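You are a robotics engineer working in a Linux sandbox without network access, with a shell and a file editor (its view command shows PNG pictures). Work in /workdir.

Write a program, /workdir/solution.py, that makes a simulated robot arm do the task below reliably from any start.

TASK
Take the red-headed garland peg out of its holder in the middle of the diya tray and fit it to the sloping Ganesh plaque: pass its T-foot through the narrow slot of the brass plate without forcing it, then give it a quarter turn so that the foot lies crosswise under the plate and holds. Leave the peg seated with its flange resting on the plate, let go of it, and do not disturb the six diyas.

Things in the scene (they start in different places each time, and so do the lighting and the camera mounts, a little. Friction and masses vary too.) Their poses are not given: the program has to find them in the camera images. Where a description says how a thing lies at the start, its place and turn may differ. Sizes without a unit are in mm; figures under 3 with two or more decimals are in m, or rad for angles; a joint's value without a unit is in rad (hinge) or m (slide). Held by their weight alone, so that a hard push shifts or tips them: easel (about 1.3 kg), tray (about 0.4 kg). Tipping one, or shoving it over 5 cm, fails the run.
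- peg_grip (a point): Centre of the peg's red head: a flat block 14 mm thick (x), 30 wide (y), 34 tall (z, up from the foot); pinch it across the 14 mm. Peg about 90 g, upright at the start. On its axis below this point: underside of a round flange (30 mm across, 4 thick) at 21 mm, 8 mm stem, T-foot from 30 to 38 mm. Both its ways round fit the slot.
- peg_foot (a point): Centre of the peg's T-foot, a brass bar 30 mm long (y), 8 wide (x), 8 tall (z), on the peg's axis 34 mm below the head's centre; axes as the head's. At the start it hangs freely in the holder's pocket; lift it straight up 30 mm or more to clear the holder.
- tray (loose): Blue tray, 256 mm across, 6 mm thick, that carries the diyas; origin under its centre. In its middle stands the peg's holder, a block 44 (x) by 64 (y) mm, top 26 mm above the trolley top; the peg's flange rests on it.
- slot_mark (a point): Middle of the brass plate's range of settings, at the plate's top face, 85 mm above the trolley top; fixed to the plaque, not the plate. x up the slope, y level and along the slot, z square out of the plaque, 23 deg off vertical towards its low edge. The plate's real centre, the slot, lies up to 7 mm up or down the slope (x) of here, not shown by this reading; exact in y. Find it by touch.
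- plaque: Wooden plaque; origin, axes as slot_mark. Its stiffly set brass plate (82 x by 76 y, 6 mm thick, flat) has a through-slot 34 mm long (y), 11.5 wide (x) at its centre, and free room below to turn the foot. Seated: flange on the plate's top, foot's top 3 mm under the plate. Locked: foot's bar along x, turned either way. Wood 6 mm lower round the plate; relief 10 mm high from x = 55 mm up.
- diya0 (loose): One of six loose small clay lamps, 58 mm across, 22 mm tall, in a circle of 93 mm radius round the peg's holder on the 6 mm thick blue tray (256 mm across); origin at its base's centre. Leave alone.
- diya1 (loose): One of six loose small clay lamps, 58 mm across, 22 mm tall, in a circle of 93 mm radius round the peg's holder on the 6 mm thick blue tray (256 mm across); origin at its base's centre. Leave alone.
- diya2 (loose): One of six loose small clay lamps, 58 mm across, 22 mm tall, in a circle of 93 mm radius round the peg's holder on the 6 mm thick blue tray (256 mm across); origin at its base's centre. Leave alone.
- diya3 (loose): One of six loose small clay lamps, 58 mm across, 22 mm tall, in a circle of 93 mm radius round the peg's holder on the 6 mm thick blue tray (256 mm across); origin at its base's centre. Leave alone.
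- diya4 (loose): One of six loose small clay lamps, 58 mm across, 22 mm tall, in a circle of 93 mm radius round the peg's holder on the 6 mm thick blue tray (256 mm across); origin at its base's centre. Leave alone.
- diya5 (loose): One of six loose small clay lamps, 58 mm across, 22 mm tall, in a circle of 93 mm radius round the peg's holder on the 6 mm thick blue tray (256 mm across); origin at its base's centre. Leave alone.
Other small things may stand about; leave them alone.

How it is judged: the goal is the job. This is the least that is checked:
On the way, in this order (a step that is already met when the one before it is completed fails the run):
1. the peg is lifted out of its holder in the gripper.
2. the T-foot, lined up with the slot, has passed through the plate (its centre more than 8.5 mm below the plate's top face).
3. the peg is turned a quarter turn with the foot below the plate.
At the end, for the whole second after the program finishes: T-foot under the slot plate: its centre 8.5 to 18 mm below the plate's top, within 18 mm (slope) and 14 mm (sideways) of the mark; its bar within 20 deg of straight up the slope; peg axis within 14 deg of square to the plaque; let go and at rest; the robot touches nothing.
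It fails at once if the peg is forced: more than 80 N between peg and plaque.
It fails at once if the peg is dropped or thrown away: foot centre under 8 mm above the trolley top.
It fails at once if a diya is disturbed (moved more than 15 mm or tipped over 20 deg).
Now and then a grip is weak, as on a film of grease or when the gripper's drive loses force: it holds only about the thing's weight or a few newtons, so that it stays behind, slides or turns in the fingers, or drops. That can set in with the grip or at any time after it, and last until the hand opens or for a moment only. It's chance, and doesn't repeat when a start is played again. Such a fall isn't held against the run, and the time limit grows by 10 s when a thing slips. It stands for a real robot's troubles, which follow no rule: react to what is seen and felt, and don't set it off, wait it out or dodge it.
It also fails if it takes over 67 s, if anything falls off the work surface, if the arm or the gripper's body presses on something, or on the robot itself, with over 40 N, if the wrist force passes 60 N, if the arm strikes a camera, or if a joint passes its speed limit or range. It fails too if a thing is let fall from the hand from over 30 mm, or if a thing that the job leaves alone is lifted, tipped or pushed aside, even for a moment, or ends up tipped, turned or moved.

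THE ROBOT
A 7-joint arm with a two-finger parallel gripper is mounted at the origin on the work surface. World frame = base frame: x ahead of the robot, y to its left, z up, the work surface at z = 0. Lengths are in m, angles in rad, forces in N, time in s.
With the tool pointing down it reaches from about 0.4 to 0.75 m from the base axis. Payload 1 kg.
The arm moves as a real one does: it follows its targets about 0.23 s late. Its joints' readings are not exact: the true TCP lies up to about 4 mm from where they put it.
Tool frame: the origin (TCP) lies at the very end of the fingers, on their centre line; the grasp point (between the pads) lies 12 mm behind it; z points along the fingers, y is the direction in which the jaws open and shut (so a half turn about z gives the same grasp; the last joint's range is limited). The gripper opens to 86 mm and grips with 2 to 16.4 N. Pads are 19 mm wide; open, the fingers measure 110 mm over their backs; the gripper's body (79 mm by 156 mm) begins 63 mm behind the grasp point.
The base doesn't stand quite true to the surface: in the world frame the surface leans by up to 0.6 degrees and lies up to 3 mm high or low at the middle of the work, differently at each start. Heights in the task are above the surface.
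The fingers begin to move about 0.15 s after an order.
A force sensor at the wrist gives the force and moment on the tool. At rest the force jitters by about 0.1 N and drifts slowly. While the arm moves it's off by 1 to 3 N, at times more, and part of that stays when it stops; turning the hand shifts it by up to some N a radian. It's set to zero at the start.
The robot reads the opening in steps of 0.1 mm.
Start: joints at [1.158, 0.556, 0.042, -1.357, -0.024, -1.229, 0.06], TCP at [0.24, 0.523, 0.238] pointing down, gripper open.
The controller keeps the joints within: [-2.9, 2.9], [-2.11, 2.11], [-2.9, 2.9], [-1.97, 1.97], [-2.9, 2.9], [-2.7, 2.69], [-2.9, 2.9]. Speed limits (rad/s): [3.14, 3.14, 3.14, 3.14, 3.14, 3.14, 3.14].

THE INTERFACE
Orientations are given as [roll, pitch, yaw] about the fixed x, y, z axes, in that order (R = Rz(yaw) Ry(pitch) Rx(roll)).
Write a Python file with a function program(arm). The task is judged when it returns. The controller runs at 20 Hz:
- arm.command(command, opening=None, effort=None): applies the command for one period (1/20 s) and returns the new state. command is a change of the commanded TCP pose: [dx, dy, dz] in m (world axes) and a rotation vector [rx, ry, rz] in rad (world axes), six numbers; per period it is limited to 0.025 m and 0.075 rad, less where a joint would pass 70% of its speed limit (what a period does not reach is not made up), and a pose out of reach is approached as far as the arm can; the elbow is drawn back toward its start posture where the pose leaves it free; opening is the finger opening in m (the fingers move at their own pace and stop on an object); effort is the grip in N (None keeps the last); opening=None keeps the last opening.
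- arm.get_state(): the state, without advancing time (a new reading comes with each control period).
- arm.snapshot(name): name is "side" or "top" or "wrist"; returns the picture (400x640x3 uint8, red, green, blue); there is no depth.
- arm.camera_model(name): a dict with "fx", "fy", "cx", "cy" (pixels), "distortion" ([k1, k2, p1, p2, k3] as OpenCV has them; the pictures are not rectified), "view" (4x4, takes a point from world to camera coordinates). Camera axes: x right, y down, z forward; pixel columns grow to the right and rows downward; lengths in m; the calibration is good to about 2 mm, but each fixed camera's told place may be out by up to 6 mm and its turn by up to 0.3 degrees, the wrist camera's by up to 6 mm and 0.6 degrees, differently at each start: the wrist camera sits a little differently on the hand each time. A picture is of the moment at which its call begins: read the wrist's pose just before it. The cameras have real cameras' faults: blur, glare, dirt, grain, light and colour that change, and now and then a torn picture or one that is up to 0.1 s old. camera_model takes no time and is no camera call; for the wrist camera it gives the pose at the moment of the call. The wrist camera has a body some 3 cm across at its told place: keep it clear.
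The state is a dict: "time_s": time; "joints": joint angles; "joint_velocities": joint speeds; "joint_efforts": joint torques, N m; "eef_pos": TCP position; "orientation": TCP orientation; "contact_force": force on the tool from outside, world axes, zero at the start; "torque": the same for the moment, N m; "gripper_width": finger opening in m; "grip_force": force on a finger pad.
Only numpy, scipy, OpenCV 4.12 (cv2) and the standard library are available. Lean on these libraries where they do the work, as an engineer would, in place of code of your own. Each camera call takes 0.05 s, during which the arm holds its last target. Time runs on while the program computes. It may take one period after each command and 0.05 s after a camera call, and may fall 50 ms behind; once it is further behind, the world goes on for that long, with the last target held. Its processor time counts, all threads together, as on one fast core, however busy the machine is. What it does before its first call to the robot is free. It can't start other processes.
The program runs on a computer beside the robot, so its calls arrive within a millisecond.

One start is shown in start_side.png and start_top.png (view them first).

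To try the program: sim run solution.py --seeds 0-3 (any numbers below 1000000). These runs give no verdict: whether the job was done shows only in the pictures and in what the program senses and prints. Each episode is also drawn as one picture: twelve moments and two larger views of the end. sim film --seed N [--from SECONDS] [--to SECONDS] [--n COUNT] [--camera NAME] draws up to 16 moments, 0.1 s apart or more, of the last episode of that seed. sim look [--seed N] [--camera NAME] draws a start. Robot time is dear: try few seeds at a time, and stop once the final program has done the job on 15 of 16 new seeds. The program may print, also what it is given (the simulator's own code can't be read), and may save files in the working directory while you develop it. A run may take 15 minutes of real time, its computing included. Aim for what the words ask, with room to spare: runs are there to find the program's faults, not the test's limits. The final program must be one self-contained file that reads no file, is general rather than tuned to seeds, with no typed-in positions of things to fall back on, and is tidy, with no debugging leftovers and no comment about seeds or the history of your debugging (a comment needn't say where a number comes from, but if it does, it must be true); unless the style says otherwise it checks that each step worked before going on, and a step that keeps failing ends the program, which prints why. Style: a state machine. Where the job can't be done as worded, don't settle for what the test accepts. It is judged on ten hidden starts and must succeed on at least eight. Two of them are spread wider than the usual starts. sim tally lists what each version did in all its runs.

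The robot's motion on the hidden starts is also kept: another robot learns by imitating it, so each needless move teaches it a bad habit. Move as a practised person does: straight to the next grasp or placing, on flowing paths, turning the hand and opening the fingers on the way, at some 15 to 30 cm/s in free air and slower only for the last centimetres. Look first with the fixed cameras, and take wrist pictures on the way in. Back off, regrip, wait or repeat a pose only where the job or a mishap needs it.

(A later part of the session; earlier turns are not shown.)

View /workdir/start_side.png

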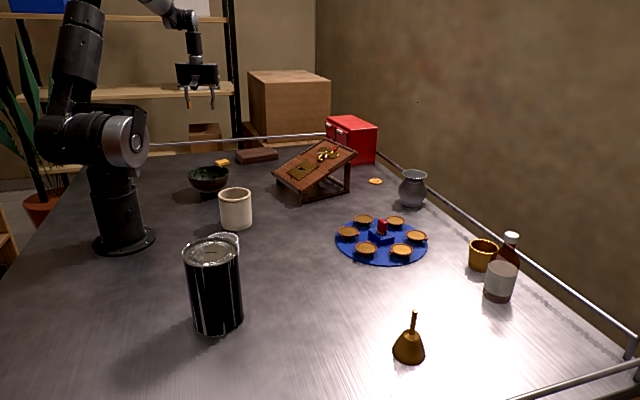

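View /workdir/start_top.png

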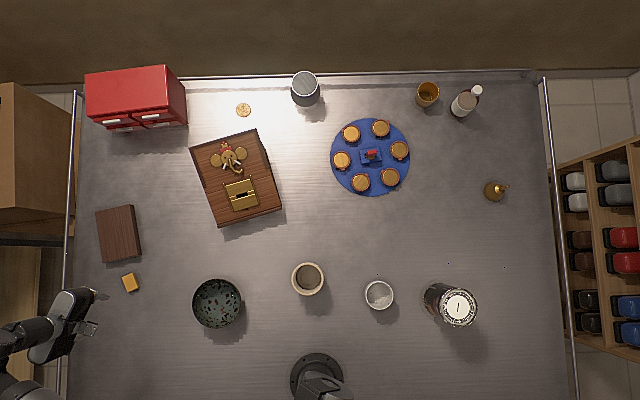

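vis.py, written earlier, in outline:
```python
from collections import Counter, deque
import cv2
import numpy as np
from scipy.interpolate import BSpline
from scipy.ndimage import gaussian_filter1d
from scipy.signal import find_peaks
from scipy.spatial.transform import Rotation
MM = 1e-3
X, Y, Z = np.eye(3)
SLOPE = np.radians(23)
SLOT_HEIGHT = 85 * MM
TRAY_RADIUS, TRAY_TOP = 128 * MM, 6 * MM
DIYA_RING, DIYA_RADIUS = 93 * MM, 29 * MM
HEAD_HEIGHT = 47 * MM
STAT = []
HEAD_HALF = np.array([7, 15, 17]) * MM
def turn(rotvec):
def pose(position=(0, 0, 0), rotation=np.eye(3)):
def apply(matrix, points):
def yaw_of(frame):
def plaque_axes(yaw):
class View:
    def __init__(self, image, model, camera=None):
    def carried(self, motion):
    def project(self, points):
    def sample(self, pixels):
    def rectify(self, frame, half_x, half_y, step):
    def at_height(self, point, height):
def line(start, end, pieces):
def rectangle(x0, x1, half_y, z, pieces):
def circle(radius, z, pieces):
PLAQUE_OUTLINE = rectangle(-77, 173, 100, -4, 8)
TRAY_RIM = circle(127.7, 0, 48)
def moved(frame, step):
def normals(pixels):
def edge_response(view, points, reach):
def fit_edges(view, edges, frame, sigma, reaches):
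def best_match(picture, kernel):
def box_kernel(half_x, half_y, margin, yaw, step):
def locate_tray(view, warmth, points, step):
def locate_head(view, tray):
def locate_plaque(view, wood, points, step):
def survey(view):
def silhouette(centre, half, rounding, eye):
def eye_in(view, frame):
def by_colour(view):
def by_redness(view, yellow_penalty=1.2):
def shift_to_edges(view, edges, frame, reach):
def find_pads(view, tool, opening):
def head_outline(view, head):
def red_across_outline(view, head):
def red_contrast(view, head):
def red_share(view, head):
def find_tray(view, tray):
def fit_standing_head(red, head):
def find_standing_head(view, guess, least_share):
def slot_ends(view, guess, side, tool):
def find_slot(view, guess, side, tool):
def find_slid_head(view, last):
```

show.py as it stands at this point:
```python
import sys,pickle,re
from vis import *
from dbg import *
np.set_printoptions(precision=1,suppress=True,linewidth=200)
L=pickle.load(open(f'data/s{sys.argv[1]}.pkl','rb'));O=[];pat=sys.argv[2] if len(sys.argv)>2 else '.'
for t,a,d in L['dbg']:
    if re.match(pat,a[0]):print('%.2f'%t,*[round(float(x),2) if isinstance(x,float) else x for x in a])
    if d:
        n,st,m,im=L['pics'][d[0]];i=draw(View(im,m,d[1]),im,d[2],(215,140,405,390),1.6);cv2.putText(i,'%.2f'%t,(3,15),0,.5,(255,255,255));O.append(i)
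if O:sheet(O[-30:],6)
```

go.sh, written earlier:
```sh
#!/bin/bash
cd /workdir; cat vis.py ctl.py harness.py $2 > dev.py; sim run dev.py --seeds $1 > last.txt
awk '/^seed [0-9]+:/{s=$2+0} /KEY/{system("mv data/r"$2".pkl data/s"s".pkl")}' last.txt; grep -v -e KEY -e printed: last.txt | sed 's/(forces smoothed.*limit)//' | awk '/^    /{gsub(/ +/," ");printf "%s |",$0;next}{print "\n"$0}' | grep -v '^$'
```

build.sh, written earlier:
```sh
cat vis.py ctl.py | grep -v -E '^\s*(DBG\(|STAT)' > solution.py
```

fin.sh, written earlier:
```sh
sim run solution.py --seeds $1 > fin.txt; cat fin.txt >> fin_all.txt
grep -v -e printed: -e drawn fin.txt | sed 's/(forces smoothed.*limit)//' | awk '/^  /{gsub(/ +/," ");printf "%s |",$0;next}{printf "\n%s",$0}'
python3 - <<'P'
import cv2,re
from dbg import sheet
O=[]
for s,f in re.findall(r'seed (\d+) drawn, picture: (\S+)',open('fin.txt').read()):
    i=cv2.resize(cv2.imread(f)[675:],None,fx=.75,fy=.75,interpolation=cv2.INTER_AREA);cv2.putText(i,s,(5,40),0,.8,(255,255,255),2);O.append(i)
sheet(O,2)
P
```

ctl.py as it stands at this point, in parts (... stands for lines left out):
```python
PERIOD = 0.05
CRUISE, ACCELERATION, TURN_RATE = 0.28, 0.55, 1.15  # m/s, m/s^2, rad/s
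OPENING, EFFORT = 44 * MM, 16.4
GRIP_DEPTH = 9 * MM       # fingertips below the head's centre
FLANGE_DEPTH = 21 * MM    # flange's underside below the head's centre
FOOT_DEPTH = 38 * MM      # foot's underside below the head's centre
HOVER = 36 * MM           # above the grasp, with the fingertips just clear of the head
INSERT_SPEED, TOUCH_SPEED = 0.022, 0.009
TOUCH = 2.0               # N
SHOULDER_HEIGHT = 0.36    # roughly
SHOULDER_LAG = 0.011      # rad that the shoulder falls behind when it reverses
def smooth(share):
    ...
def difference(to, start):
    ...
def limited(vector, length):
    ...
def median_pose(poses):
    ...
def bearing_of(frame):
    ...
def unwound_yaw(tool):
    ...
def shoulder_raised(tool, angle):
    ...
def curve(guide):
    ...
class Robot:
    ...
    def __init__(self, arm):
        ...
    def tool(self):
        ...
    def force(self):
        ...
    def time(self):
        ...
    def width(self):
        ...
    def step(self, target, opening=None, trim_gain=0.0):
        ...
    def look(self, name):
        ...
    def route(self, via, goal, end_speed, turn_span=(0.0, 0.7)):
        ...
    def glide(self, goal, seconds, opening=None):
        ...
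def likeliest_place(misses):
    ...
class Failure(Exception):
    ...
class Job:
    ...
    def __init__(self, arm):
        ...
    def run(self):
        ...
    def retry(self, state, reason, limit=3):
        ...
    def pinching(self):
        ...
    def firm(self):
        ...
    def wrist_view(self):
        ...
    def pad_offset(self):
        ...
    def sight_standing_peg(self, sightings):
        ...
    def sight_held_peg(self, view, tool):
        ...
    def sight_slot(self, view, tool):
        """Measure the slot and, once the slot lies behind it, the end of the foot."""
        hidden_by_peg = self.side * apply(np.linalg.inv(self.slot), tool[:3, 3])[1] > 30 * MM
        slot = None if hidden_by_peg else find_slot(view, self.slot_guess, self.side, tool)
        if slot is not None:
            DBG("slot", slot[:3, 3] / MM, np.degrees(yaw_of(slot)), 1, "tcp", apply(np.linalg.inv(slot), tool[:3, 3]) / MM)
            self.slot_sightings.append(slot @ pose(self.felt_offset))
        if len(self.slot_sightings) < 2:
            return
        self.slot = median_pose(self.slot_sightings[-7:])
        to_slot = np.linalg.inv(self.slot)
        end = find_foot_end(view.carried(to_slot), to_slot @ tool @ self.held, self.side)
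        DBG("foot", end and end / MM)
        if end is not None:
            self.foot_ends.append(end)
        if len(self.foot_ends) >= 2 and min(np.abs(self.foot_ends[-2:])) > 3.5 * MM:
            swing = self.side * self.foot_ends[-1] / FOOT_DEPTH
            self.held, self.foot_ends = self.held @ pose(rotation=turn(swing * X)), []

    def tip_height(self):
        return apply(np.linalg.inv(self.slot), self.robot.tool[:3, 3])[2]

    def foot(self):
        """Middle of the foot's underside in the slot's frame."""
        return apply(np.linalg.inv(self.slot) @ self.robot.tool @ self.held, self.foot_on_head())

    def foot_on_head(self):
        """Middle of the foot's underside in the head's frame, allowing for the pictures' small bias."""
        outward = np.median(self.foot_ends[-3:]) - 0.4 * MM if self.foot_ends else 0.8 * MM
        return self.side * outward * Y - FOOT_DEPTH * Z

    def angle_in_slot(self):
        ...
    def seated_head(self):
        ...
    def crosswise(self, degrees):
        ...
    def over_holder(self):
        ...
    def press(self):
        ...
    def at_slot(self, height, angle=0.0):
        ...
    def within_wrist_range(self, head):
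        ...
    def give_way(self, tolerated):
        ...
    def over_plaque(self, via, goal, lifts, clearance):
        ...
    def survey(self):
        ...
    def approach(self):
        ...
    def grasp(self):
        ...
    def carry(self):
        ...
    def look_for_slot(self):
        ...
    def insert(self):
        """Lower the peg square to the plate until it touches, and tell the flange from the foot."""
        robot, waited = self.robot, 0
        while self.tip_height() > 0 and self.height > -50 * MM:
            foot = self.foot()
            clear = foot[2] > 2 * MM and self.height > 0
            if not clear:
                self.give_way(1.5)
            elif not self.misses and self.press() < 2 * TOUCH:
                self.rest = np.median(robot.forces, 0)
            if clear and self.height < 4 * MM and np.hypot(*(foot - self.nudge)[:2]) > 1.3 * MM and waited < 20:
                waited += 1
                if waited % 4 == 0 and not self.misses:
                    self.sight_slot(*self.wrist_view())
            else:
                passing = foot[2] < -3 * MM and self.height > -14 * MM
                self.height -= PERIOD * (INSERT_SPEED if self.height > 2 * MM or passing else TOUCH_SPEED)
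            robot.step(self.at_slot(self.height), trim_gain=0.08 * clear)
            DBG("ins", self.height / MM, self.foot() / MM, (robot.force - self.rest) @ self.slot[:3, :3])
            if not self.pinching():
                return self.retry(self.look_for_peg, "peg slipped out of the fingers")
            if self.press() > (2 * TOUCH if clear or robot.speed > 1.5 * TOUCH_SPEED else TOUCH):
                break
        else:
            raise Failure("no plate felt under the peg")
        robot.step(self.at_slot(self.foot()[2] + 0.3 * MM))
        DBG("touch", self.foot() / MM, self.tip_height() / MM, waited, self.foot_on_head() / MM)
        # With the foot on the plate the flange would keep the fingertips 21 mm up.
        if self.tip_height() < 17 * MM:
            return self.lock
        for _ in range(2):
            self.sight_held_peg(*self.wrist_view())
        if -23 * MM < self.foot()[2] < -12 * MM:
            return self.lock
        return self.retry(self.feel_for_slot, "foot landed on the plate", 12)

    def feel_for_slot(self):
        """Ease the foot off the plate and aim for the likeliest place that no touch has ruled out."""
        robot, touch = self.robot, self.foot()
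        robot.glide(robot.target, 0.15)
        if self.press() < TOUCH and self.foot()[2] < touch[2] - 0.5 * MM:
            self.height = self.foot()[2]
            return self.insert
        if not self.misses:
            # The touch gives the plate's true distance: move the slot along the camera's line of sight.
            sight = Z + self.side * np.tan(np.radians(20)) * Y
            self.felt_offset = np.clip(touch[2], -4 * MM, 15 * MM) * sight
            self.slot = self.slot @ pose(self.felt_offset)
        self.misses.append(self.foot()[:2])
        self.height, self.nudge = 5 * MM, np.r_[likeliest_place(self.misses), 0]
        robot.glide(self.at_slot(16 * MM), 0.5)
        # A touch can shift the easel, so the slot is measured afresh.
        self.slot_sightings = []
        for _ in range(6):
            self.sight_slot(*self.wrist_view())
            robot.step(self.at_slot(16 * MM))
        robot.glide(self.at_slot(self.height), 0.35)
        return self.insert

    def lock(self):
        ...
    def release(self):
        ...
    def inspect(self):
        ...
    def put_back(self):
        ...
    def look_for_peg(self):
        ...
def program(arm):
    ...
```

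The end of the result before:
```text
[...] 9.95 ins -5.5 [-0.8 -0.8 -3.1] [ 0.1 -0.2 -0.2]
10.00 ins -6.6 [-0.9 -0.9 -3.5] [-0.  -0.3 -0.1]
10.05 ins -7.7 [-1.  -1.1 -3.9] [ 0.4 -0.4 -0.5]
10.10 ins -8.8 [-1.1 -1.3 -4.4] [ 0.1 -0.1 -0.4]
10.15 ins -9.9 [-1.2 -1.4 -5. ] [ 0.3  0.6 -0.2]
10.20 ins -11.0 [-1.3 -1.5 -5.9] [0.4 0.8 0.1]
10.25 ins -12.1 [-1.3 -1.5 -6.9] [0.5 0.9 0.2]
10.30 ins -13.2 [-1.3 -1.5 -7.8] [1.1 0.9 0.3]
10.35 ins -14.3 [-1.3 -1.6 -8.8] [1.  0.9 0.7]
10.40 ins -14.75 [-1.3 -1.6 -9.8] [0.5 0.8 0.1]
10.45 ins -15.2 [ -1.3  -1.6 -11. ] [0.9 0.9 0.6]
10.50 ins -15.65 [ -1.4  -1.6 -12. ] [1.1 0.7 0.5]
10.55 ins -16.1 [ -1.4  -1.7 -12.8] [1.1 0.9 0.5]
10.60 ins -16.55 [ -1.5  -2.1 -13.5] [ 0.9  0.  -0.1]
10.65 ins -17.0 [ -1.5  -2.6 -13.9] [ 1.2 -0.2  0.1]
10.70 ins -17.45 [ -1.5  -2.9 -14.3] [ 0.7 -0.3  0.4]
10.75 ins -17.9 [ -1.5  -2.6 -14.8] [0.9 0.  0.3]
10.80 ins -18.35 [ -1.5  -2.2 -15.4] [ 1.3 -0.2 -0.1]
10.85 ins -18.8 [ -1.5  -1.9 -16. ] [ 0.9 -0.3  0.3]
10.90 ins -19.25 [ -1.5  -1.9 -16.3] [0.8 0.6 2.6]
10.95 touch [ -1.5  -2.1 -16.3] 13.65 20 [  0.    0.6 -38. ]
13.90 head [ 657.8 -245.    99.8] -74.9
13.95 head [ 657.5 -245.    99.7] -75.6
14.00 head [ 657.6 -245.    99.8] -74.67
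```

```bash
cd /workdir; cat reg.py | head -40; cat dbg.py; cat > lo.py <<'P'
import pickle,glob,os
from vis import *
from dbg import *
np.set_printoptions(precision=1,suppress=True,linewidth=220);inv=np.linalg.inv
for f in sorted(glob.glob('data/s*.pkl'),key=os.path.getmtime)[-30:]:
  L=pickle.load(open(f,'rb'));D=L['dbg']
  S=[(t,a) for t,a,d in D if a[0]=='slot' and len(a)>5]
  I=[(t,a) for t,a,d in D if a[0]=='ins']
  if len(S)<3 or not I: continue
  hi=[a for t,a in S if t<I[0][0]];ref=pose(np.median([a[1] for a in hi],0)*MM,plaque_axes(np.radians(np.median([a[2] for a in hi]))))
  e=[a[2] for t,a in I if a[2][2]<0.5][:1];w=[a[3] for t,a,d in D if a[0]=='touch' and len(a)>3][:1]
  print(f[5:-4],'start',I[0][1][2],'entry',*e,'wait',*w,'|',' '.join('h%.0f:%.1f,%.1f'%(a[5][2]-30,*(apply(inv(ref),a[1]*MM)/MM)[:2]) for t,a in S if a[5][2]<50))
L=pickle.load(open('data/s2001.pkl','rb'));O=[]
for n,st,m,im in L['pics']:
  if 7.3<st['time_s']<9.1:O.append(cv2.resize(im[140:290,220:400,::-1],None,fx=2.7,fy=2.7,interpolation=cv2.INTER_CUBIC))
sheet(O,4)
P
python3 lo.py
```

View /workdir/m.png

```text
import pickle,sys,time,glob
from vis import *
inv=np.linalg.inv;np.set_printoptions(precision=1,suppress=True,linewidth=200);rng=np.random.default_rng(0);TT=[];TH=[]
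for f in sorted(glob.glob('data/s*.pkl')):
  L=pickle.load(open(f,'rb'));D=L['dbg'];n,st,m,im=L['pics'][0];h0,p0=survey(View(im,m));s=f[6:-4]
  off=np.median([a[1] for t,a,d in D if a[0]=='pads' and a[2]>.24][-7:],0)*MM
  def vw(p):
    n,st,m,im=p;T=pose(st['eef_pos'],Rotation.from_euler('xyz',st['orientation']).as_matrix());return View(im,m).carried(pose(-T[:3,:3]@off)),T
  at=lambda t:vw(min(L['pics'],key=lambda p:abs(p[1]['time_s']+.05-t)))
  R=[]
  for p in L['pics'][1:]:
    v,T=vw(p);side=int(np.sign(T[:3,0]@p0[:3,1]));l=(inv(p0)@T)[:3,3]
    if p[1]['gripper_width']>.02 or not(-.06<side*l[1]<.03 and l[2]>.04) or len(R)>=8:continue
    g=pose([*rng.uniform(-1,1,2)*[.015,.006],0])@p0;t=time.process_time();sl=find_slot(v,g,side,T);TT.append(time.process_time()-t);R.append([np.nan]*3 if sl is None else (inv(p0)@sl)[:3,3]/MM)
  R=np.array(R);md=np.nanmedian(R,0);out=f'{s} slot {md[:2]} {np.linalg.norm((R-md)[:,:2],axis=1)}'
  S=[(t,a) for t,a,d in D if a[0]=='slot' and a[3]>=.5];so=np.median([a[1] for t,a in S[-5 if S[-1][1][3]==1 else -3:]],0);tc=[a[2][2] for t,a,d in D if a[0]=='ins' and a[3][2]>2 and a[2][2]<-11]
  if tc:out+=' dz %.1f'%(md[2]-apply(inv(p0),so*MM)[2]/MM-tc[0]-17)
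  if len(sys.argv)>1:print(out);TH=[0];continue
  def H(v,g):
    t=time.process_time();k=len(STAT);h=find_standing_head(v,g,.64);TH.append(time.process_time()-t);return h,int(max(STAT[k:])*100)
  A=[(t,a) for t,a,d in D if a[0]=='tray'][:7];P=[];N=[]
  for t,a in A:
    v,T=at(t);g=pose(a[1]*MM+Z*.041,h0[:3,:3]);h,q=H(v,g);P.append(q)
  for tw in (-.9,-.5,.5,.9,1.57):
    h2,q=H(v,g@pose(rotation=turn(Z*tw)));N.append(str(q)+('' if h2 is None else '(%d)'%np.degrees(np.arccos(min(1,abs(h2[:3,0]@(g if h is None else h)[:3,0]))))))
  sl=p0@pose(md*MM);S=[a for t,a,d in D if a[0]=='slot'][-1];sl[:3,:3]=plaque_axes(np.radians(S[2]));E=[];EN=[]
  for p in L['pics'][-3:]:
    if p[1]['gripper_width']<.02:continue
    v,T=vw(p);h,q=H(v,sl@pose(Z*.021,turn(Z*1.57)));E.append(str(q)+('' if h is None else '(%.0f)'%((inv(sl)@h)[0,3]/MM)))
    EN+=[H(v,sl@pose(d,turn(Z*1.57)))[1] for d in ([-.02,.035,.021],[-.02,-.04,.021])]
  print(out,'| head',P,'wrong',*N,'| end',*E,'neg',max(EN+[0]))
print(np.percentile(TT,[50,100])*1e3,np.percentile(TH,[10,100])*1e3)
import cv2,numpy as np
def draw(view,raw,items,box=(215,130,395,380),k=2.6):
    x0,y0,x1,y1=box
    i=raw[y0:y1,x0:x1,::-1].astype(np.float32)
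    i=cv2.resize((np.clip(i/np.percentile(i,99.5),0,1)**.7*255).astype(np.uint8),None,fx=k,fy=k,interpolation=cv2.INTER_CUBIC)
    for pts in items:
        for u,v in view.project(pts).reshape(-1,2)[::2]:
            cv2.circle(i,(int(round((u-x0+.5)*k-.5)),int(round((v-y0+.5)*k-.5))),1,(0,255,0),-1)
    return i
def sheet(I,n,name='m.png'):
    I=I+[0*I[0]]*(-len(I)%n)
    cv2.imwrite(name,np.vstack([np.hstack(I[i:i+n]) for i in range(0,len(I),n)]))
s12 start [-0.3 -1.   8.6] entry [ 0.3  0.4 -0.3] wait 0 | h19:0.1,-0.1
s2 start [-0.4  0.7  9. ] entry [-2.5 -2.3  0. ] wait 2 | h18:0.0,0.1 h13:-0.0,0.1
s113 start [ 1.5 -2.8  7.8] entry [-0.  -1.1 -0.4] wait 10 | h16:0.1,-0.0 h11:0.1,0.1
s22 start [-0.   0.2 11.4] entry [-0.1 -0.2  0.3] wait 0 | h17:0.1,-0.2
s21 start [ 0.  -0.6 10.4] entry [-1.7 -1.2  0.4] wait 0 | h16:-0.0,0.2
s20 start [-1.2 -2.2  8.9] entry [-0.1  1.   0.3] wait 2 | h18:0.2,0.1 h13:0.2,0.1
s24 start [-0.3  4.7  8.9] entry [ 0.3  0.1 -0.7] wait 20 | h18:-0.1,-0.1 h12:0.1,0.2 h7:0.5,-0.1 h7:0.3,-0.6 h4:0.6,-0.1 h4:0.5,-0.4 h5:0.4,1.7
s26 start [-1.4 -1.7  9.6] entry [0.3 1.1 0.2] wait 7 | h15:0.3,0.2 h6:0.4,0.1
s25 start [-0.5 -0.4 10.2] entry [ 1.2  0.6 -4.1] wait 0 | h16:0.2,0.1
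s27 start [0.1 0.5 8.9] entry [0.2 0.  0.2] wait 0 | h17:-0.1,-0.0 h12:-0.1,-0.1
s157 start [-1.1  2.7  7.6] entry [-0.9 -2.1 -0.2] wait 16 | h18:0.2,0.0 h11:0.2,0.1 h4:0.2,0.1 h3:0.2,0.1 h3:0.2,0.0 h3:0.3,0.0
s23 start [ 1.1 -6.4  8.9] entry [0.3 0.1 0.2] wait 8 | h20:0.2,0.4 h15:0.3,0.4 h5:0.3,0.6 h5:-0.0,0.2
s28 start [ 0.1 -0.7  9.2] entry [ 0.7  0.3 -0.5] wait 0 | h18:0.1,-0.1 h14:-2.0,0.2
s123 start [-0.9  6.6 10.7] entry [-0.3 -1.3 -0.9] wait 20 | h19:0.3,0.0 h5:0.5,-0.1 h2:0.5,-0.2 h3:0.5,0.0 h-2:-0.1,0.1 h4:0.6,-0.2
s30 start [-0.2 -3.3  8.5] entry [-0.3  0.1  0.3] wait 11 | h20:1.1,0.5 h13:1.2,0.4 h12:0.6,-0.9 h7:0.8,-0.3 h6:1.1,0.7
s31 start [-2.3  2.7  7.5] entry [0.5 0.4 0.2] wait 12 | h13:0.2,0.9 h7:0.3,4.1 h7:0.1,0.3 h4:-0.6,0.9
s29 start [ -0.6 -12.7   9. ] entry [-0.3  0.9 -0.3] wait 9 | h17:0.2,-0.0 h12:0.2,0.0 h3:0.0,1.2 h4:0.4,0.3
s32 start [-1.5  2.4  8.5] entry [-0.3  1.   0.2] wait 11 | h14:0.9,1.1 h13:0.2,1.3 h6:0.4,-0.2 h4:0.4,-0.0
s36 start [-1.  -1.7  9. ] entry [-0.1 -0.7  0.4] wait 8 | h17:0.2,0.0 h12:0.2,-0.1 h7:0.6,-0.2 h5:0.3,-0.2
s34 start [ 0.4 -4.1  8.7] entry [-0.8 -0.2  0.3] wait 11 | h17:-0.2,0.1 h11:0.0,0.5 h5:-0.1,0.7 h4:-0.1,0.6
s293 start [-2.7 -3.  10.5] entry [-1.2  0.   0.2] wait | h19:0.1,1.2 h3:0.2,1.4 h4:0.2,0.6 h3:0.3,0.6
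s33 start [-1.7  4.2 11.1] entry [0.1 3.2 0.3] wait 20 | h18:0.4,3.5 h10:0.3,4.2 h10:0.5,3.6 h9:0.5,4.4 h6:0.4,6.4 h10:1.6,7.0 h15:0.5,6.4 h17:0.9,3.1 h12:1.2,0.2 h17:1.0,0.2 h20:1.1,-0.0
s239 start [-0.3 -2.  10.5] entry [-0.2 -0.6  0.3] wait 6 | h7:-0.1,0.2
s149 start [-0.4 -7.2  8.3] entry [ 1.4 -0.4 -0.1] wait 10 | h16:0.0,0.2 h11:-0.1,0.3 h6:0.0,0.3 h4:0.2,0.3
s35 start [ 0.3  3.  11. ] entry [ 0.  -0.4  0.4] wait 10 | h16:-0.2,-0.2 h5:-0.3,-0.3 h3:-0.1,-0.3
s1014 start [0.3 3.5 9.8] entry [-0.3  0.2  0.1] wait 5 | h14:-0.6,0.1
s1000 start [-1.5  1.2 10.5] entry [-0.1 -1.   0. ] wait 16 | h16:-0.2,-0.0 h6:-0.1,6.8
s2001 start [0.8 3.6 9.7] entry [-0.   0.4  0.3] wait 20 | h15:0.0,0.1 h3:-0.0,5.6 h2:-0.0,5.2
s1008 start [-1.5  1.   8. ] entry [0.4 0.3 0.2] wait 8 | h19:0.3,0.2 h14:0.3,-0.2 h3:0.5,0.7
s1009 start [-2.8 -4.9  9.1] entry [ 0.3 -0.3  0.3] wait 7 | h14:0.0,0.4 h5:0.1,0.5
```

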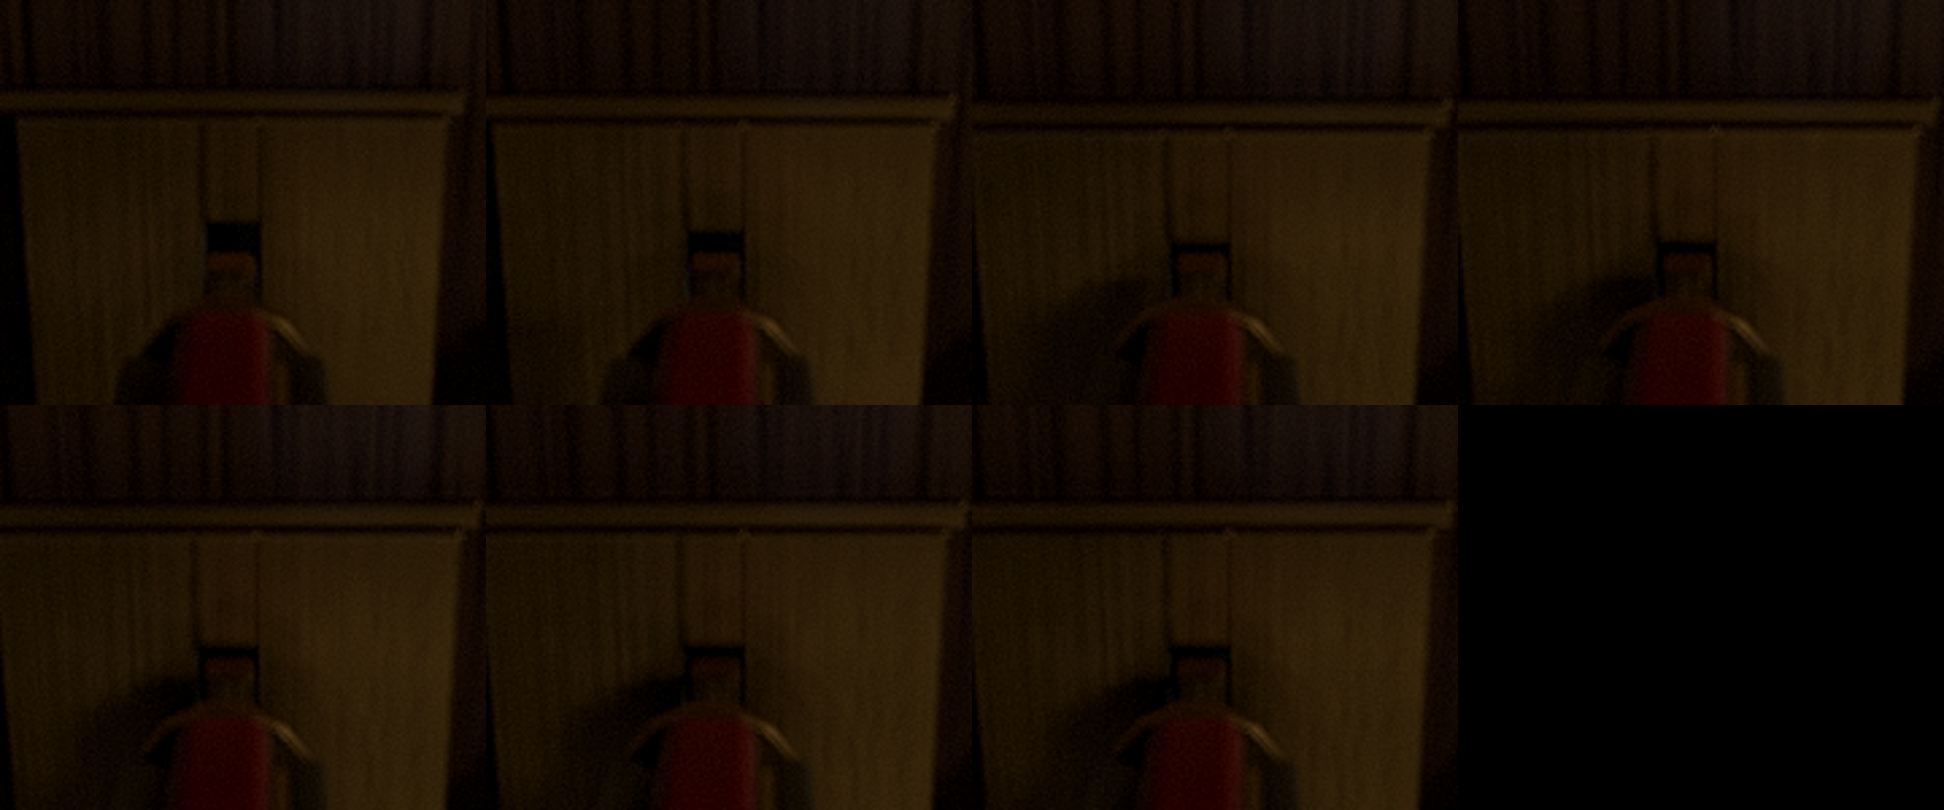

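```bash
cd /workdir; cp ctl.py ctl_v23.bak; python3 - <<'P'
s=open('ctl.py').read()
def rep(a,b):
    global s
    assert s.count(a)==1,a
    s=s.replace(a,b)
rep('''        hidden_by_peg = self.side * apply(np.linalg.inv(self.slot), tool[:3, 3])[1] > 30 * MM
''','''        _, along, height = self.foot(tool)
        hidden_by_peg = self.side * along > 30 * MM or height < 12 * MM
''')
rep('''    def foot(self):
        """Middle of the foot's underside in the slot's frame."""
        return apply(np.linalg.inv(self.slot) @ self.robot.tool @ self.held, self.foot_on_head())
''','''    def foot(self, tool=None):
        """Middle of the foot's underside in the slot's frame, now or for the given tool pose."""
        tool = self.robot.tool if tool is None else tool
        return apply(np.linalg.inv(self.slot) @ tool @ self.held, self.foot_on_head())
''')
rep('''        self.misses.append(self.foot()[:2])
        self.height, self.nudge = 5 * MM, np.r_[likeliest_place(self.misses), 0]
        robot.glide(self.at_slot(16 * MM), 0.5)
        # A touch can shift the easel, so the slot is measured afresh.
        self.slot_sightings = []
        for _ in range(6):
            self.sight_slot(*self.wrist_view())
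            robot.step(self.at_slot(16 * MM))
        robot.glide(self.at_slot(self.height), 0.35)
''','''        landed = robot.tool
        robot.glide(self.at_slot(30 * MM), 0.6)
        # A touch can shift the easel, so the slot is measured afresh and the miss is placed by that.
        self.slot_sightings = []
        for _ in range(5):
            robot.step(robot.target)
            self.sight_slot(*self.wrist_view())
        self.misses.append(self.foot(landed)[:2])
        self.height, self.nudge = 5 * MM, np.r_[likeliest_place(self.misses), 0]
        robot.glide(self.at_slot(self.height), 0.6)
''')
open('ctl.py','w').write(s)
P
cat > i7.py <<'P'
_fs=find_slot;_J=[None];_init=Job.__init__
def _i(self,arm):_init(self,arm);_J[0]=self
Job.__init__=_i
def find_slot(v,g,s,t):
    r=_fs(v,g,s,t);return r if r is None or _J[0].attempts['foot landed on the plate'] else r@pose([0,.005,0])
P
./go.sh 2001 i7.py; python3 show.py 2001 'slot|foot|touch' | tail -30; ./go.sh 2001 i3.py;  python3 show.py 2001 'slot|touch' | tail -70
```

```text
seed 2001: ran (18.05 s)
  peaks : {'wrist_N': 4.38, 'joint_speed': 0.42}
 0.0 s survey | 0.0 s approach | 3.2 s grasp | 4.2 s carry | 7.8 s insert | foot landed on the plate | 9.8 s feel_for_slot | 11.7 s insert | 13.7 s lock | 15.7 s release | 16.6 s inspect | Peg seated, locked and let go. |
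seed 2001 drawn, picture: /workdir/pics/film_77_2001.png
1 run
6.75 slot [ 663.7 -237.7   82. ] 16.28 1 tcp [ 10.6  24.7 114. ]
6.90 slot [ 665.4 -238.2   78.8] 16.02 1 tcp [  4.8   6.4 111.7]
6.90 foot None
7.05 slot [ 664.8 -237.5   80.9] 15.9 1 tcp [-0.1  1.1 90.5]
7.05 foot None
7.20 slot [ 665.1 -237.7   80.1] 15.76 1 tcp [-0.9  0.4 73.9]
7.20 foot None
7.35 slot [ 664.5 -237.6   80.8] 15.94 1 tcp [-0.3  1.6 59.8]
7.35 foot None
7.50 slot [ 664.8 -237.6   81. ] 15.97 1 tcp [ 0.9  3.1 50.5]
7.50 foot None
7.65 foot None
8.00 foot None
8.25 foot None
8.50 foot None
8.75 foot None
9.00 foot None
9.70 touch [-0.  -0.9  0.2] 30.16 20 [  0.    0.8 -38. ]
10.65 slot [ 666.2 -242.4   80.6] 16.05 1 tcp [-0.3  3.  54.5]
10.75 slot [ 666.4 -242.4   80.5] 15.91 1 tcp [-0.1  3.2 58.5]
10.75 foot 1.09
10.85 slot [ 666.  -242.4   80.7] 15.98 1 tcp [-0.3  3.6 59.5]
10.85 foot 1.02
10.95 slot [ 666.2 -242.4   80.6] 15.94 1 tcp [-0.7  3.8 60.1]
10.95 foot 0.98
11.05 slot [ 666.4 -242.4   80.4] 15.97 1 tcp [-0.7  3.9 60.6]
11.05 foot 1.15
13.70 touch [  1.    0.3 -16.2] 13.77 6 [  0.    0.6 -38. ]
seed 2001: ran (18.05 s)
  peaks : {'wrist_N': 7.3, 'joint_speed': 0.42}
 0.0 s survey | 0.0 s approach | 3.2 s grasp | 4.2 s carry | 7.8 s insert | foot landed on the plate | 9.7 s feel_for_slot | 11.6 s insert | 13.7 s lock | 15.7 s release | 16.6 s inspect | Peg seated, locked and let go. |
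seed 2001 drawn, picture: /workdir/pics/film_78_2001.png
1 run
6.75 slot [ 669.5 -244.4   83.6] 16.28 1 tcp [  6.6  32.7 114. ]
6.90 slot [ 671.2 -244.9   80.3] 16.02 1 tcp [  0.8  14.4 111.7]
7.05 slot [ 670.6 -244.2   82.5] 15.92 1 tcp [-4.2  9.2 90.5]
7.20 slot [ 671.1 -244.4   81.5] 15.89 1 tcp [-3.1  6.4 74.2]
7.35 slot [ 670.6 -244.3   82.4] 15.92 1 tcp [-2.1  4.  59.9]
7.50 slot [ 671.2 -244.1   82.4] 15.9 1 tcp [-0.6  4.3 50.8]
7.65 slot [ 671.  -244.1   82.6] 15.99 1 tcp [ 0.1  3.6 44.7]
9.65 touch [-0.1 -0.6  0.6] 30.58 20 [  0.    0.8 -38. ]
10.60 slot [ 670.7 -244.2   82.3] 15.91 1 tcp [ 0.6 -1.4 54.6]
10.70 slot [ 670.6 -244.2   82.1] 15.92 1 tcp [ 1.1 -1.1 58.6]
10.80 slot [ 670.8 -244.2   81.8] 15.87 1 tcp [ 0.7 -0.5 60.2]
10.90 slot [ 670.5 -244.2   82. ] 15.92 1 tcp [ 0.7 -0.2 60.3]
11.00 slot [ 670.8 -244.2   81.9] 15.93 1 tcp [ 0.6 -0.1 60.7]
13.70 touch [ -0.5  -0.4 -17.1] 12.91 2 [  0.    0.8 -38. ]
```

```bash
cd /workdir; bash build.sh; bash fin.sh 3000-3007; echo; sim tally | tail -1
```

View /workdir/m.png

```text

seed 3000: ran (14.25 s) peaks : {'wrist_N': 5.04, 'joint_speed': 0.47} | 0.0 s survey | 0.0 s approach | 3.0 s grasp | 4.0 s carry | 7.1 s insert | 9.9 s lock | 11.8 s release | 12.8 s inspect | Peg seated, locked and let go. |
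seed 3001: ran (13.85 s) peaks : {'wrist_N': 7.63, 'joint_speed': 0.34} | 0.0 s survey | 0.0 s approach | 3.1 s grasp | 4.2 s carry | 7.2 s insert | 9.5 s lock | 11.4 s release | 12.4 s inspect | Peg seated, locked and let go. |
seed 3002: ran (14.5 s) peaks : {'wrist_N': 3.65, 'joint_speed': 0.41} | 0.0 s survey | 0.0 s approach | 3.1 s grasp | 4.2 s carry | 7.3 s insert | 10.2 s lock | 12.1 s release | 13.1 s inspect | Peg seated, locked and let go. |
seed 3003: ran (14.9 s) peaks : {'wrist_N': 3.75, 'joint_speed': 0.36} | 0.0 s survey | 0.0 s approach | 3.9 s grasp | 5.0 s carry | 8.6 s insert | 10.6 s lock | 12.5 s release | 13.4 s inspect | Peg seated, locked and let go. |
seed 3004: ran (15.7 s) peaks : {'wrist_N': 4.83, 'joint_speed': 0.33} | 0.0 s survey | 0.0 s approach | 4.1 s grasp | 5.2 s carry | 8.7 s insert | 11.3 s lock | 13.3 s release | 14.2 s inspect | Peg seated, locked and let go. |
seed 3005: ran (14.3 s) peaks : {'wrist_N': 5.97, 'joint_speed': 0.53} | 0.0 s survey | 0.0 s approach | 2.4 s grasp | 3.5 s carry | 7.0 s insert | 9.9 s lock | 11.9 s release | 12.8 s inspect | Peg seated, locked and let go. |
seed 3006: ran (14.2 s) peaks : {'wrist_N': 7.07, 'joint_speed': 0.36} | 0.0 s survey | 0.0 s approach | 2.9 s grasp | 4.0 s carry | 7.3 s insert | 9.8 s lock | 11.8 s release | 12.8 s inspect | Peg seated, locked and let go. |
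seed 3007: ran (14.15 s) peaks : {'wrist_N': 3.69, 'joint_speed': 0.39} | 0.0 s survey | 0.0 s approach | 2.9 s grasp | 4.0 s carry | 7.3 s insert | 9.8 s lock | 11.8 s release | 12.7 s inspect | Peg seated, locked and let go. |
8 run
version 27, solution.py as it stands: 8 runs, on seeds 3000-3007; peak wrist force 8 N, highest fall 0 mm, largest shift of a thing to be left alone 0 mm
```

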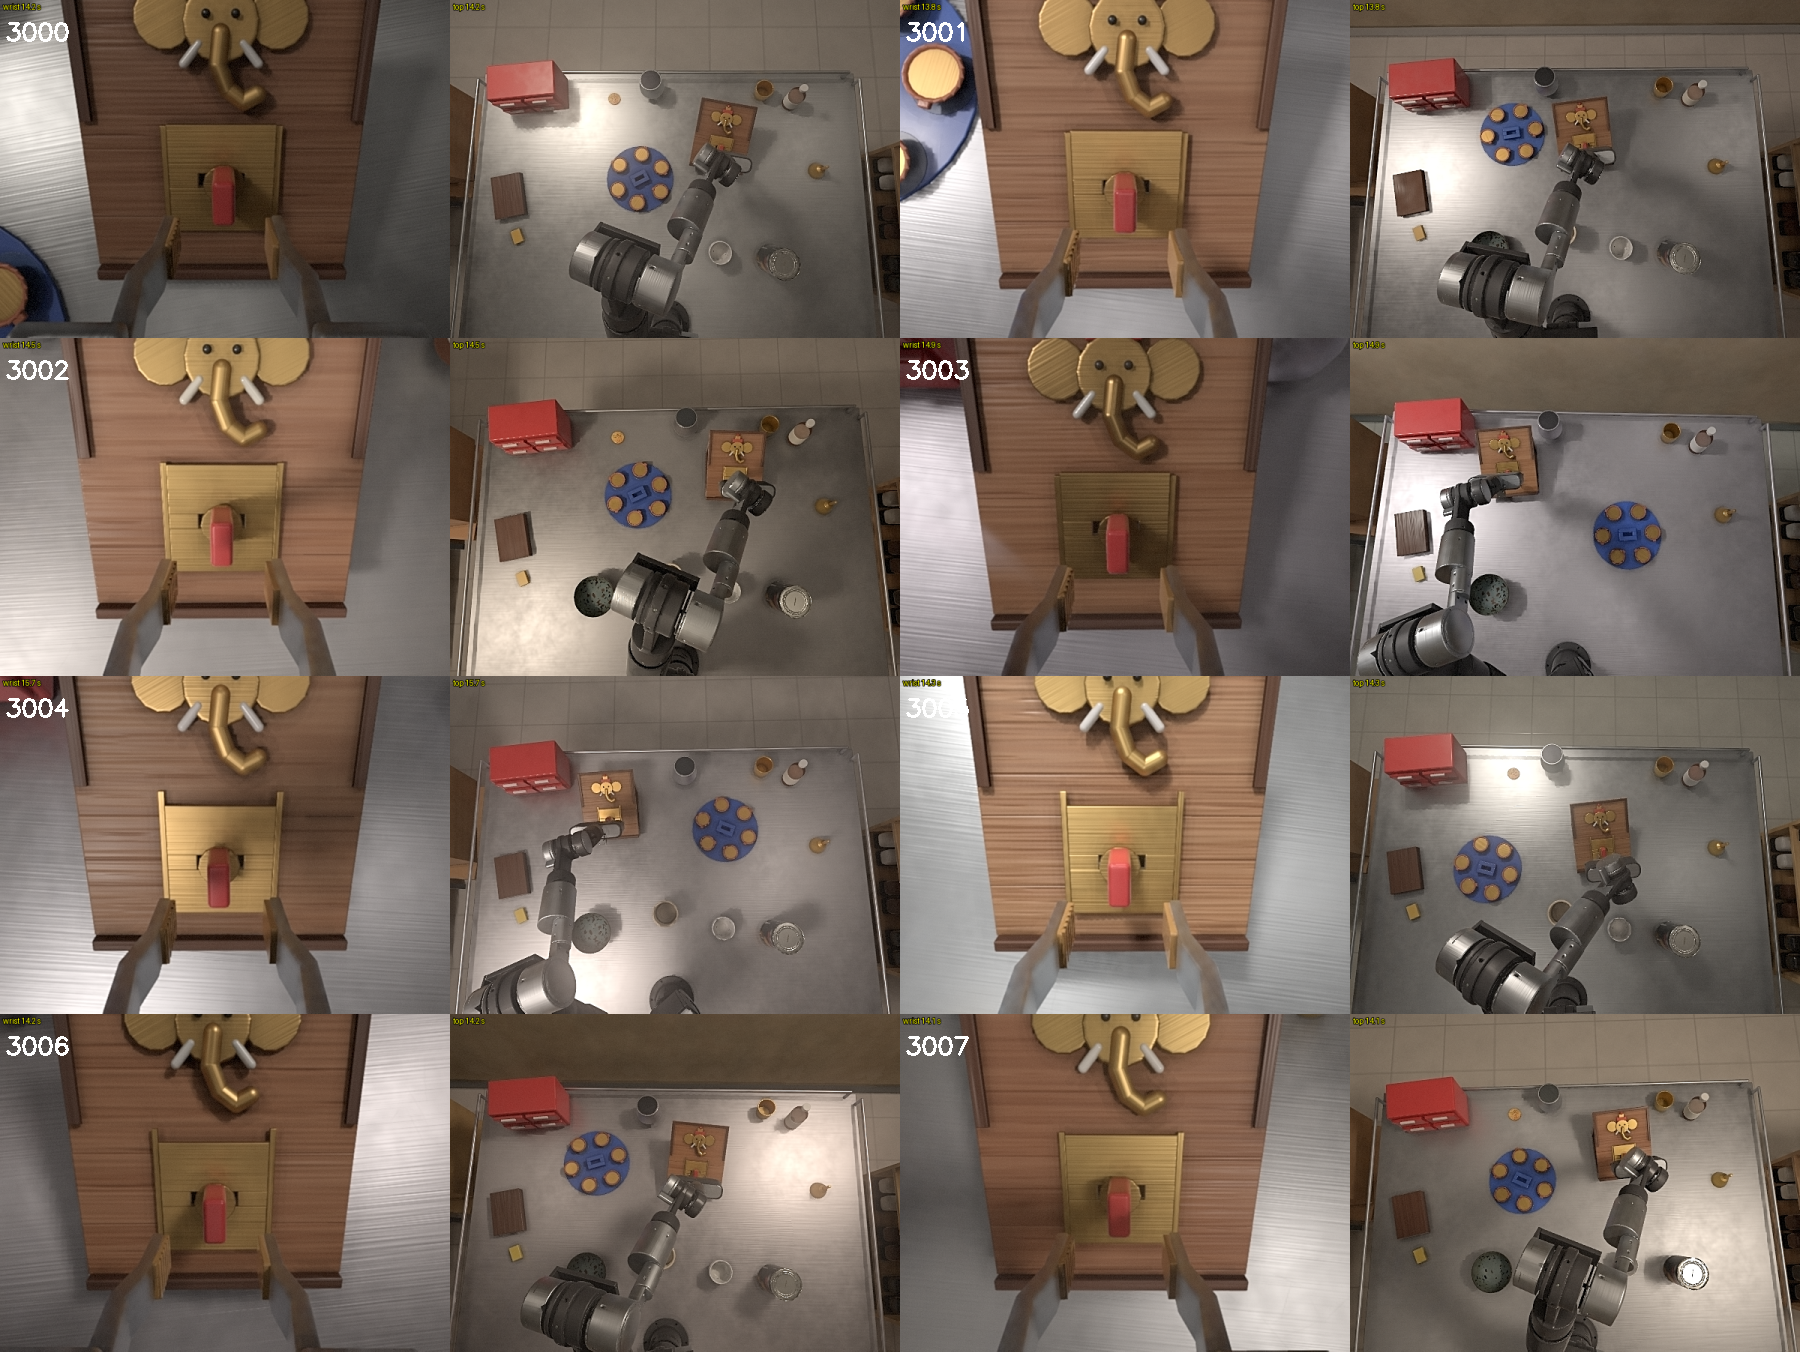

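```bash
cd /workdir; bash fin.sh 3008-3015; echo; sim tally | tail -8; grep -n -i -e seed -e debug -e DBG -e 'STAT\b' -e 'open(' solution.py; awk 'length>120' solution.py
```

View /workdir/m.png

```text

seed 3008: ran (14.35 s) peaks : {'wrist_N': 6.95, 'joint_speed': 0.32} | 0.0 s survey | 0.0 s approach | 3.5 s grasp | 4.5 s carry | 7.5 s insert | 10.0 s lock | 11.9 s release | 12.9 s inspect | Peg seated, locked and let go. |
seed 3009: ran (15.05 s) peaks : {'wrist_N': 4.45, 'joint_speed': 0.39} | 0.0 s survey | 0.0 s approach | 4.0 s grasp | 5.1 s carry | 8.2 s insert | 10.7 s lock | 12.7 s release | 13.6 s inspect | Peg seated, locked and let go. |
seed 3010: ran (14.8 s) peaks : {'wrist_N': 9.49, 'joint_speed': 0.53} | 0.0 s survey | 0.0 s approach | 3.0 s grasp | 4.0 s carry | 7.5 s insert | 10.4 s lock | 12.4 s release | 13.3 s inspect | Peg seated, locked and let go. |
seed 3011: ran (15.9 s) peaks : {'wrist_N': 9.0, 'joint_speed': 0.36} | 0.0 s survey | 0.0 s approach | 3.8 s grasp | 4.8 s carry | 8.8 s insert | 11.6 s lock | 13.5 s release | 14.4 s inspect | Peg seated, locked and let go. |
seed 3012: ran (14.1 s) peaks : {'wrist_N': 2.18, 'joint_speed': 0.35} | 0.0 s survey | 0.0 s approach | 2.9 s grasp | 4.0 s carry | 7.2 s insert | 9.8 s lock | 11.7 s release | 12.7 s inspect | Peg seated, locked and let go. |
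seed 3013: ran (15.25 s) peaks : {'wrist_N': 3.82, 'joint_speed': 0.33} | 0.0 s survey | 0.0 s approach | 3.1 s grasp | 4.2 s carry | 7.7 s insert | 10.9 s lock | 12.8 s release | 13.8 s inspect | Peg seated, locked and let go. |
seed 3014: ran (17.25 s) peaks : {'wrist_N': 10.09, 'joint_speed': 0.35} | 0.0 s survey | 0.0 s approach | 4.4 s grasp | 5.5 s carry | grip gave way on lifting | 5.7 s put_back | 6.3 s approach | 6.7 s grasp | 7.3 s carry | 10.7 s insert | 12.9 s lock | 14.8 s release | 15.8 s inspect | Peg seated, locked and let go. |
seed 3015: ran (16.2 s) peaks : {'wrist_N': 7.68, 'joint_speed': 0.52} | 0.0 s survey | 0.0 s approach | 3.0 s grasp | 4.0 s carry | grip gave way on lifting | 4.2 s put_back | 5.0 s approach | 5.2 s grasp | 6.0 s carry | 9.0 s insert | 11.8 s lock | 13.8 s release | 14.8 s inspect | Peg seated, locked and let go. |
8 run
version 20, dev.py: 2 runs, on seeds 35,1014; peak wrist force 10 N, highest fall 0 mm, largest shift of a thing to be left alone 5 mm
version 21, solution.py: 16 runs, on seeds 1000-1015; peak wrist force 9 N, highest fall 0 mm, largest shift of a thing to be left alone 5 mm
version 22, dev.py: 2 runs, on seeds 1000,1014; peak wrist force 5 N, highest fall 0 mm, largest shift of a thing to be left alone 0 mm
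version 23, solution.py: 8 runs, on seeds 2000-2007; peak wrist force 8 N, highest fall 0 mm, largest shift of a thing to be left alone 0 mm
version 24, dev.py: 3 runs, on seeds 1008-1009,2001; peak wrist force 12 N, highest fall 0 mm, largest shift of a thing to be left alone 0 mm
version 25, dev.py: 1 runs, on seeds 2001; peak wrist force 4 N, highest fall 0 mm, largest shift of a thing to be left alone 0 mm
version 26, dev.py: 1 runs, on seeds 2001; peak wrist force 7 N, highest fall 0 mm, largest shift of a thing to be left alone 0 mm
version 27, solution.py as it stands: 16 runs, on seeds 3000-3015; peak wrist force 10 N, highest fall 0 mm, largest shift of a thing to be left alone 0 mm
```

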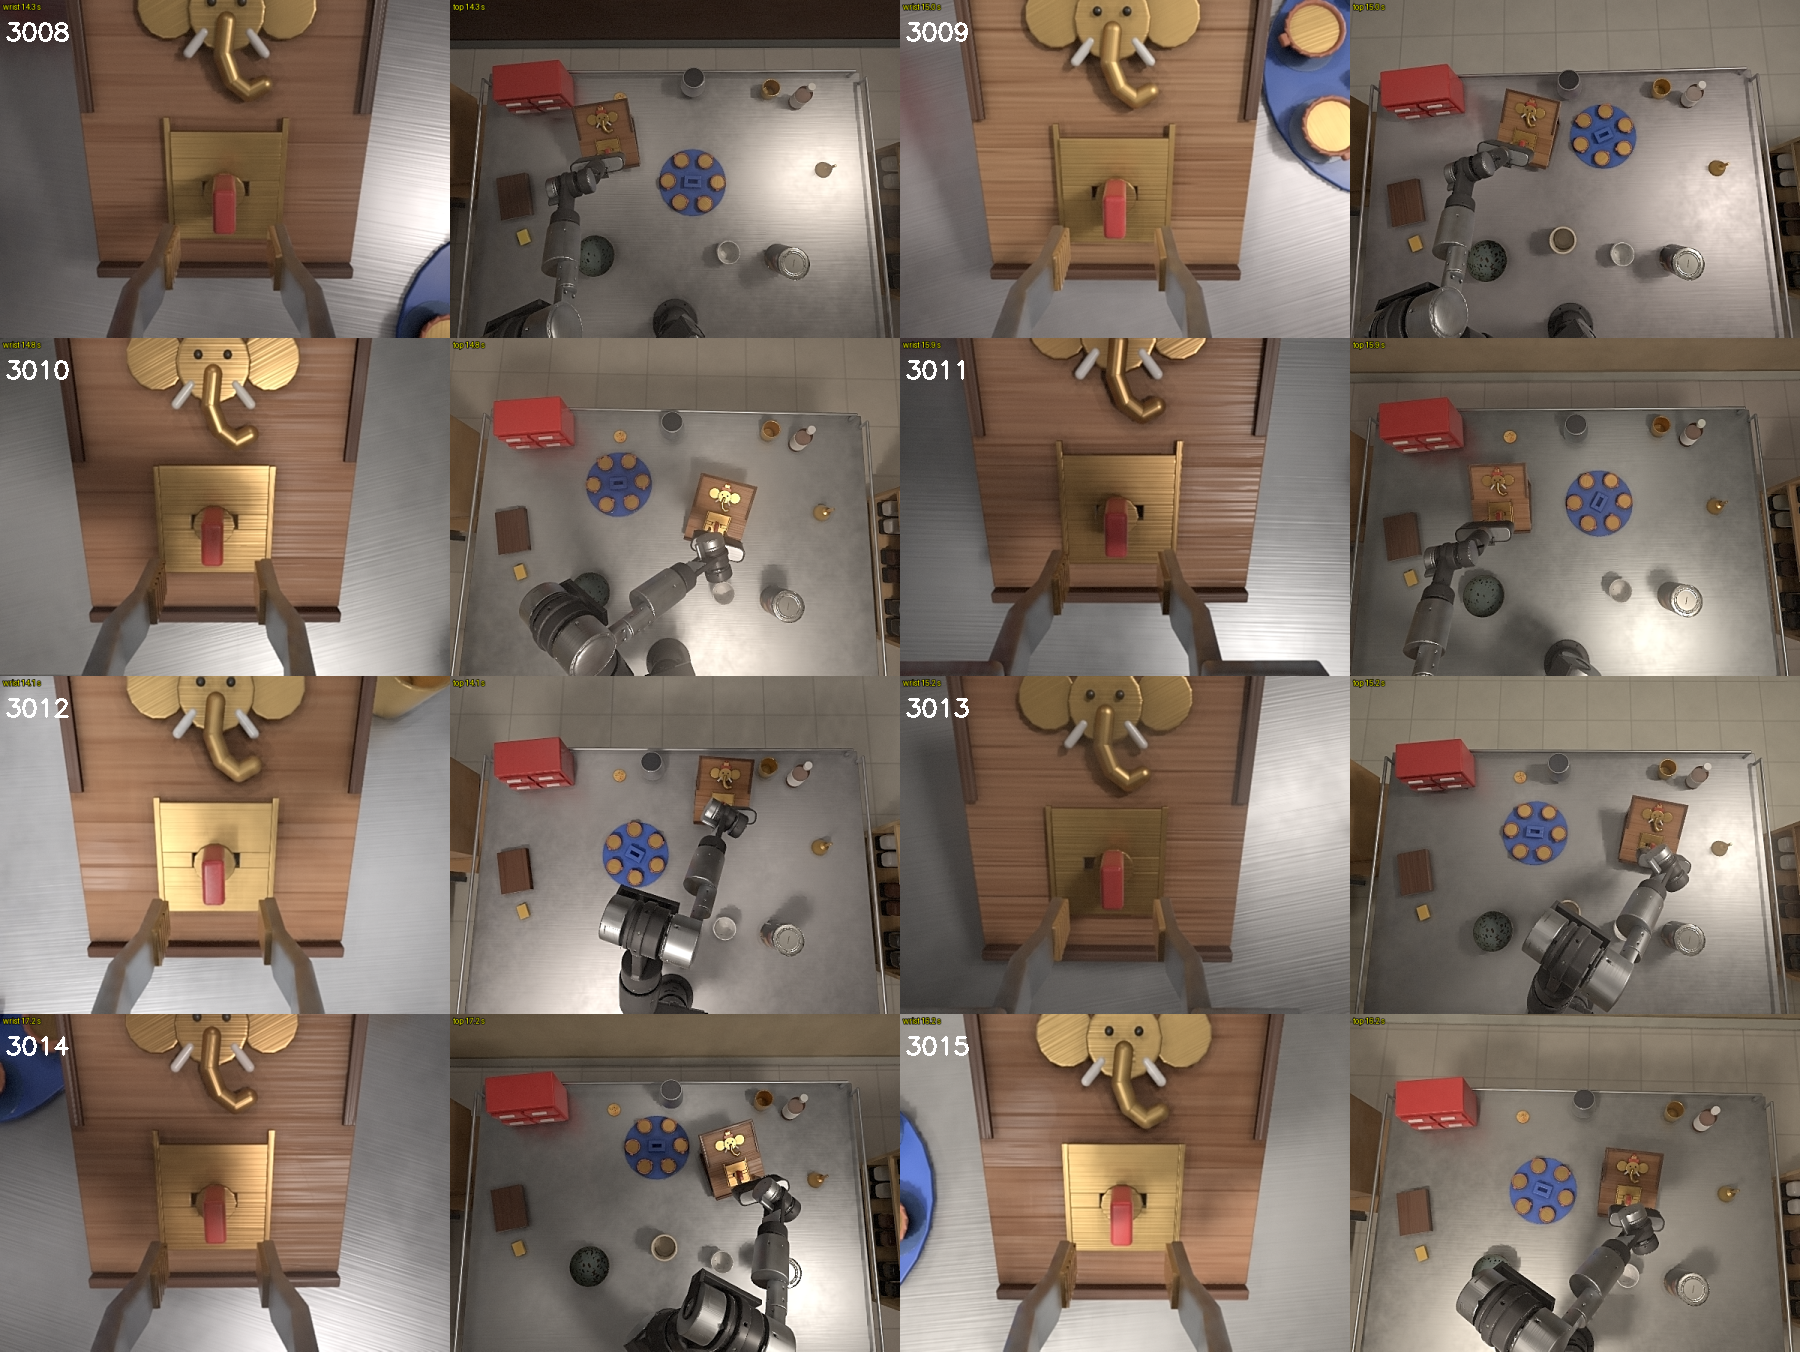

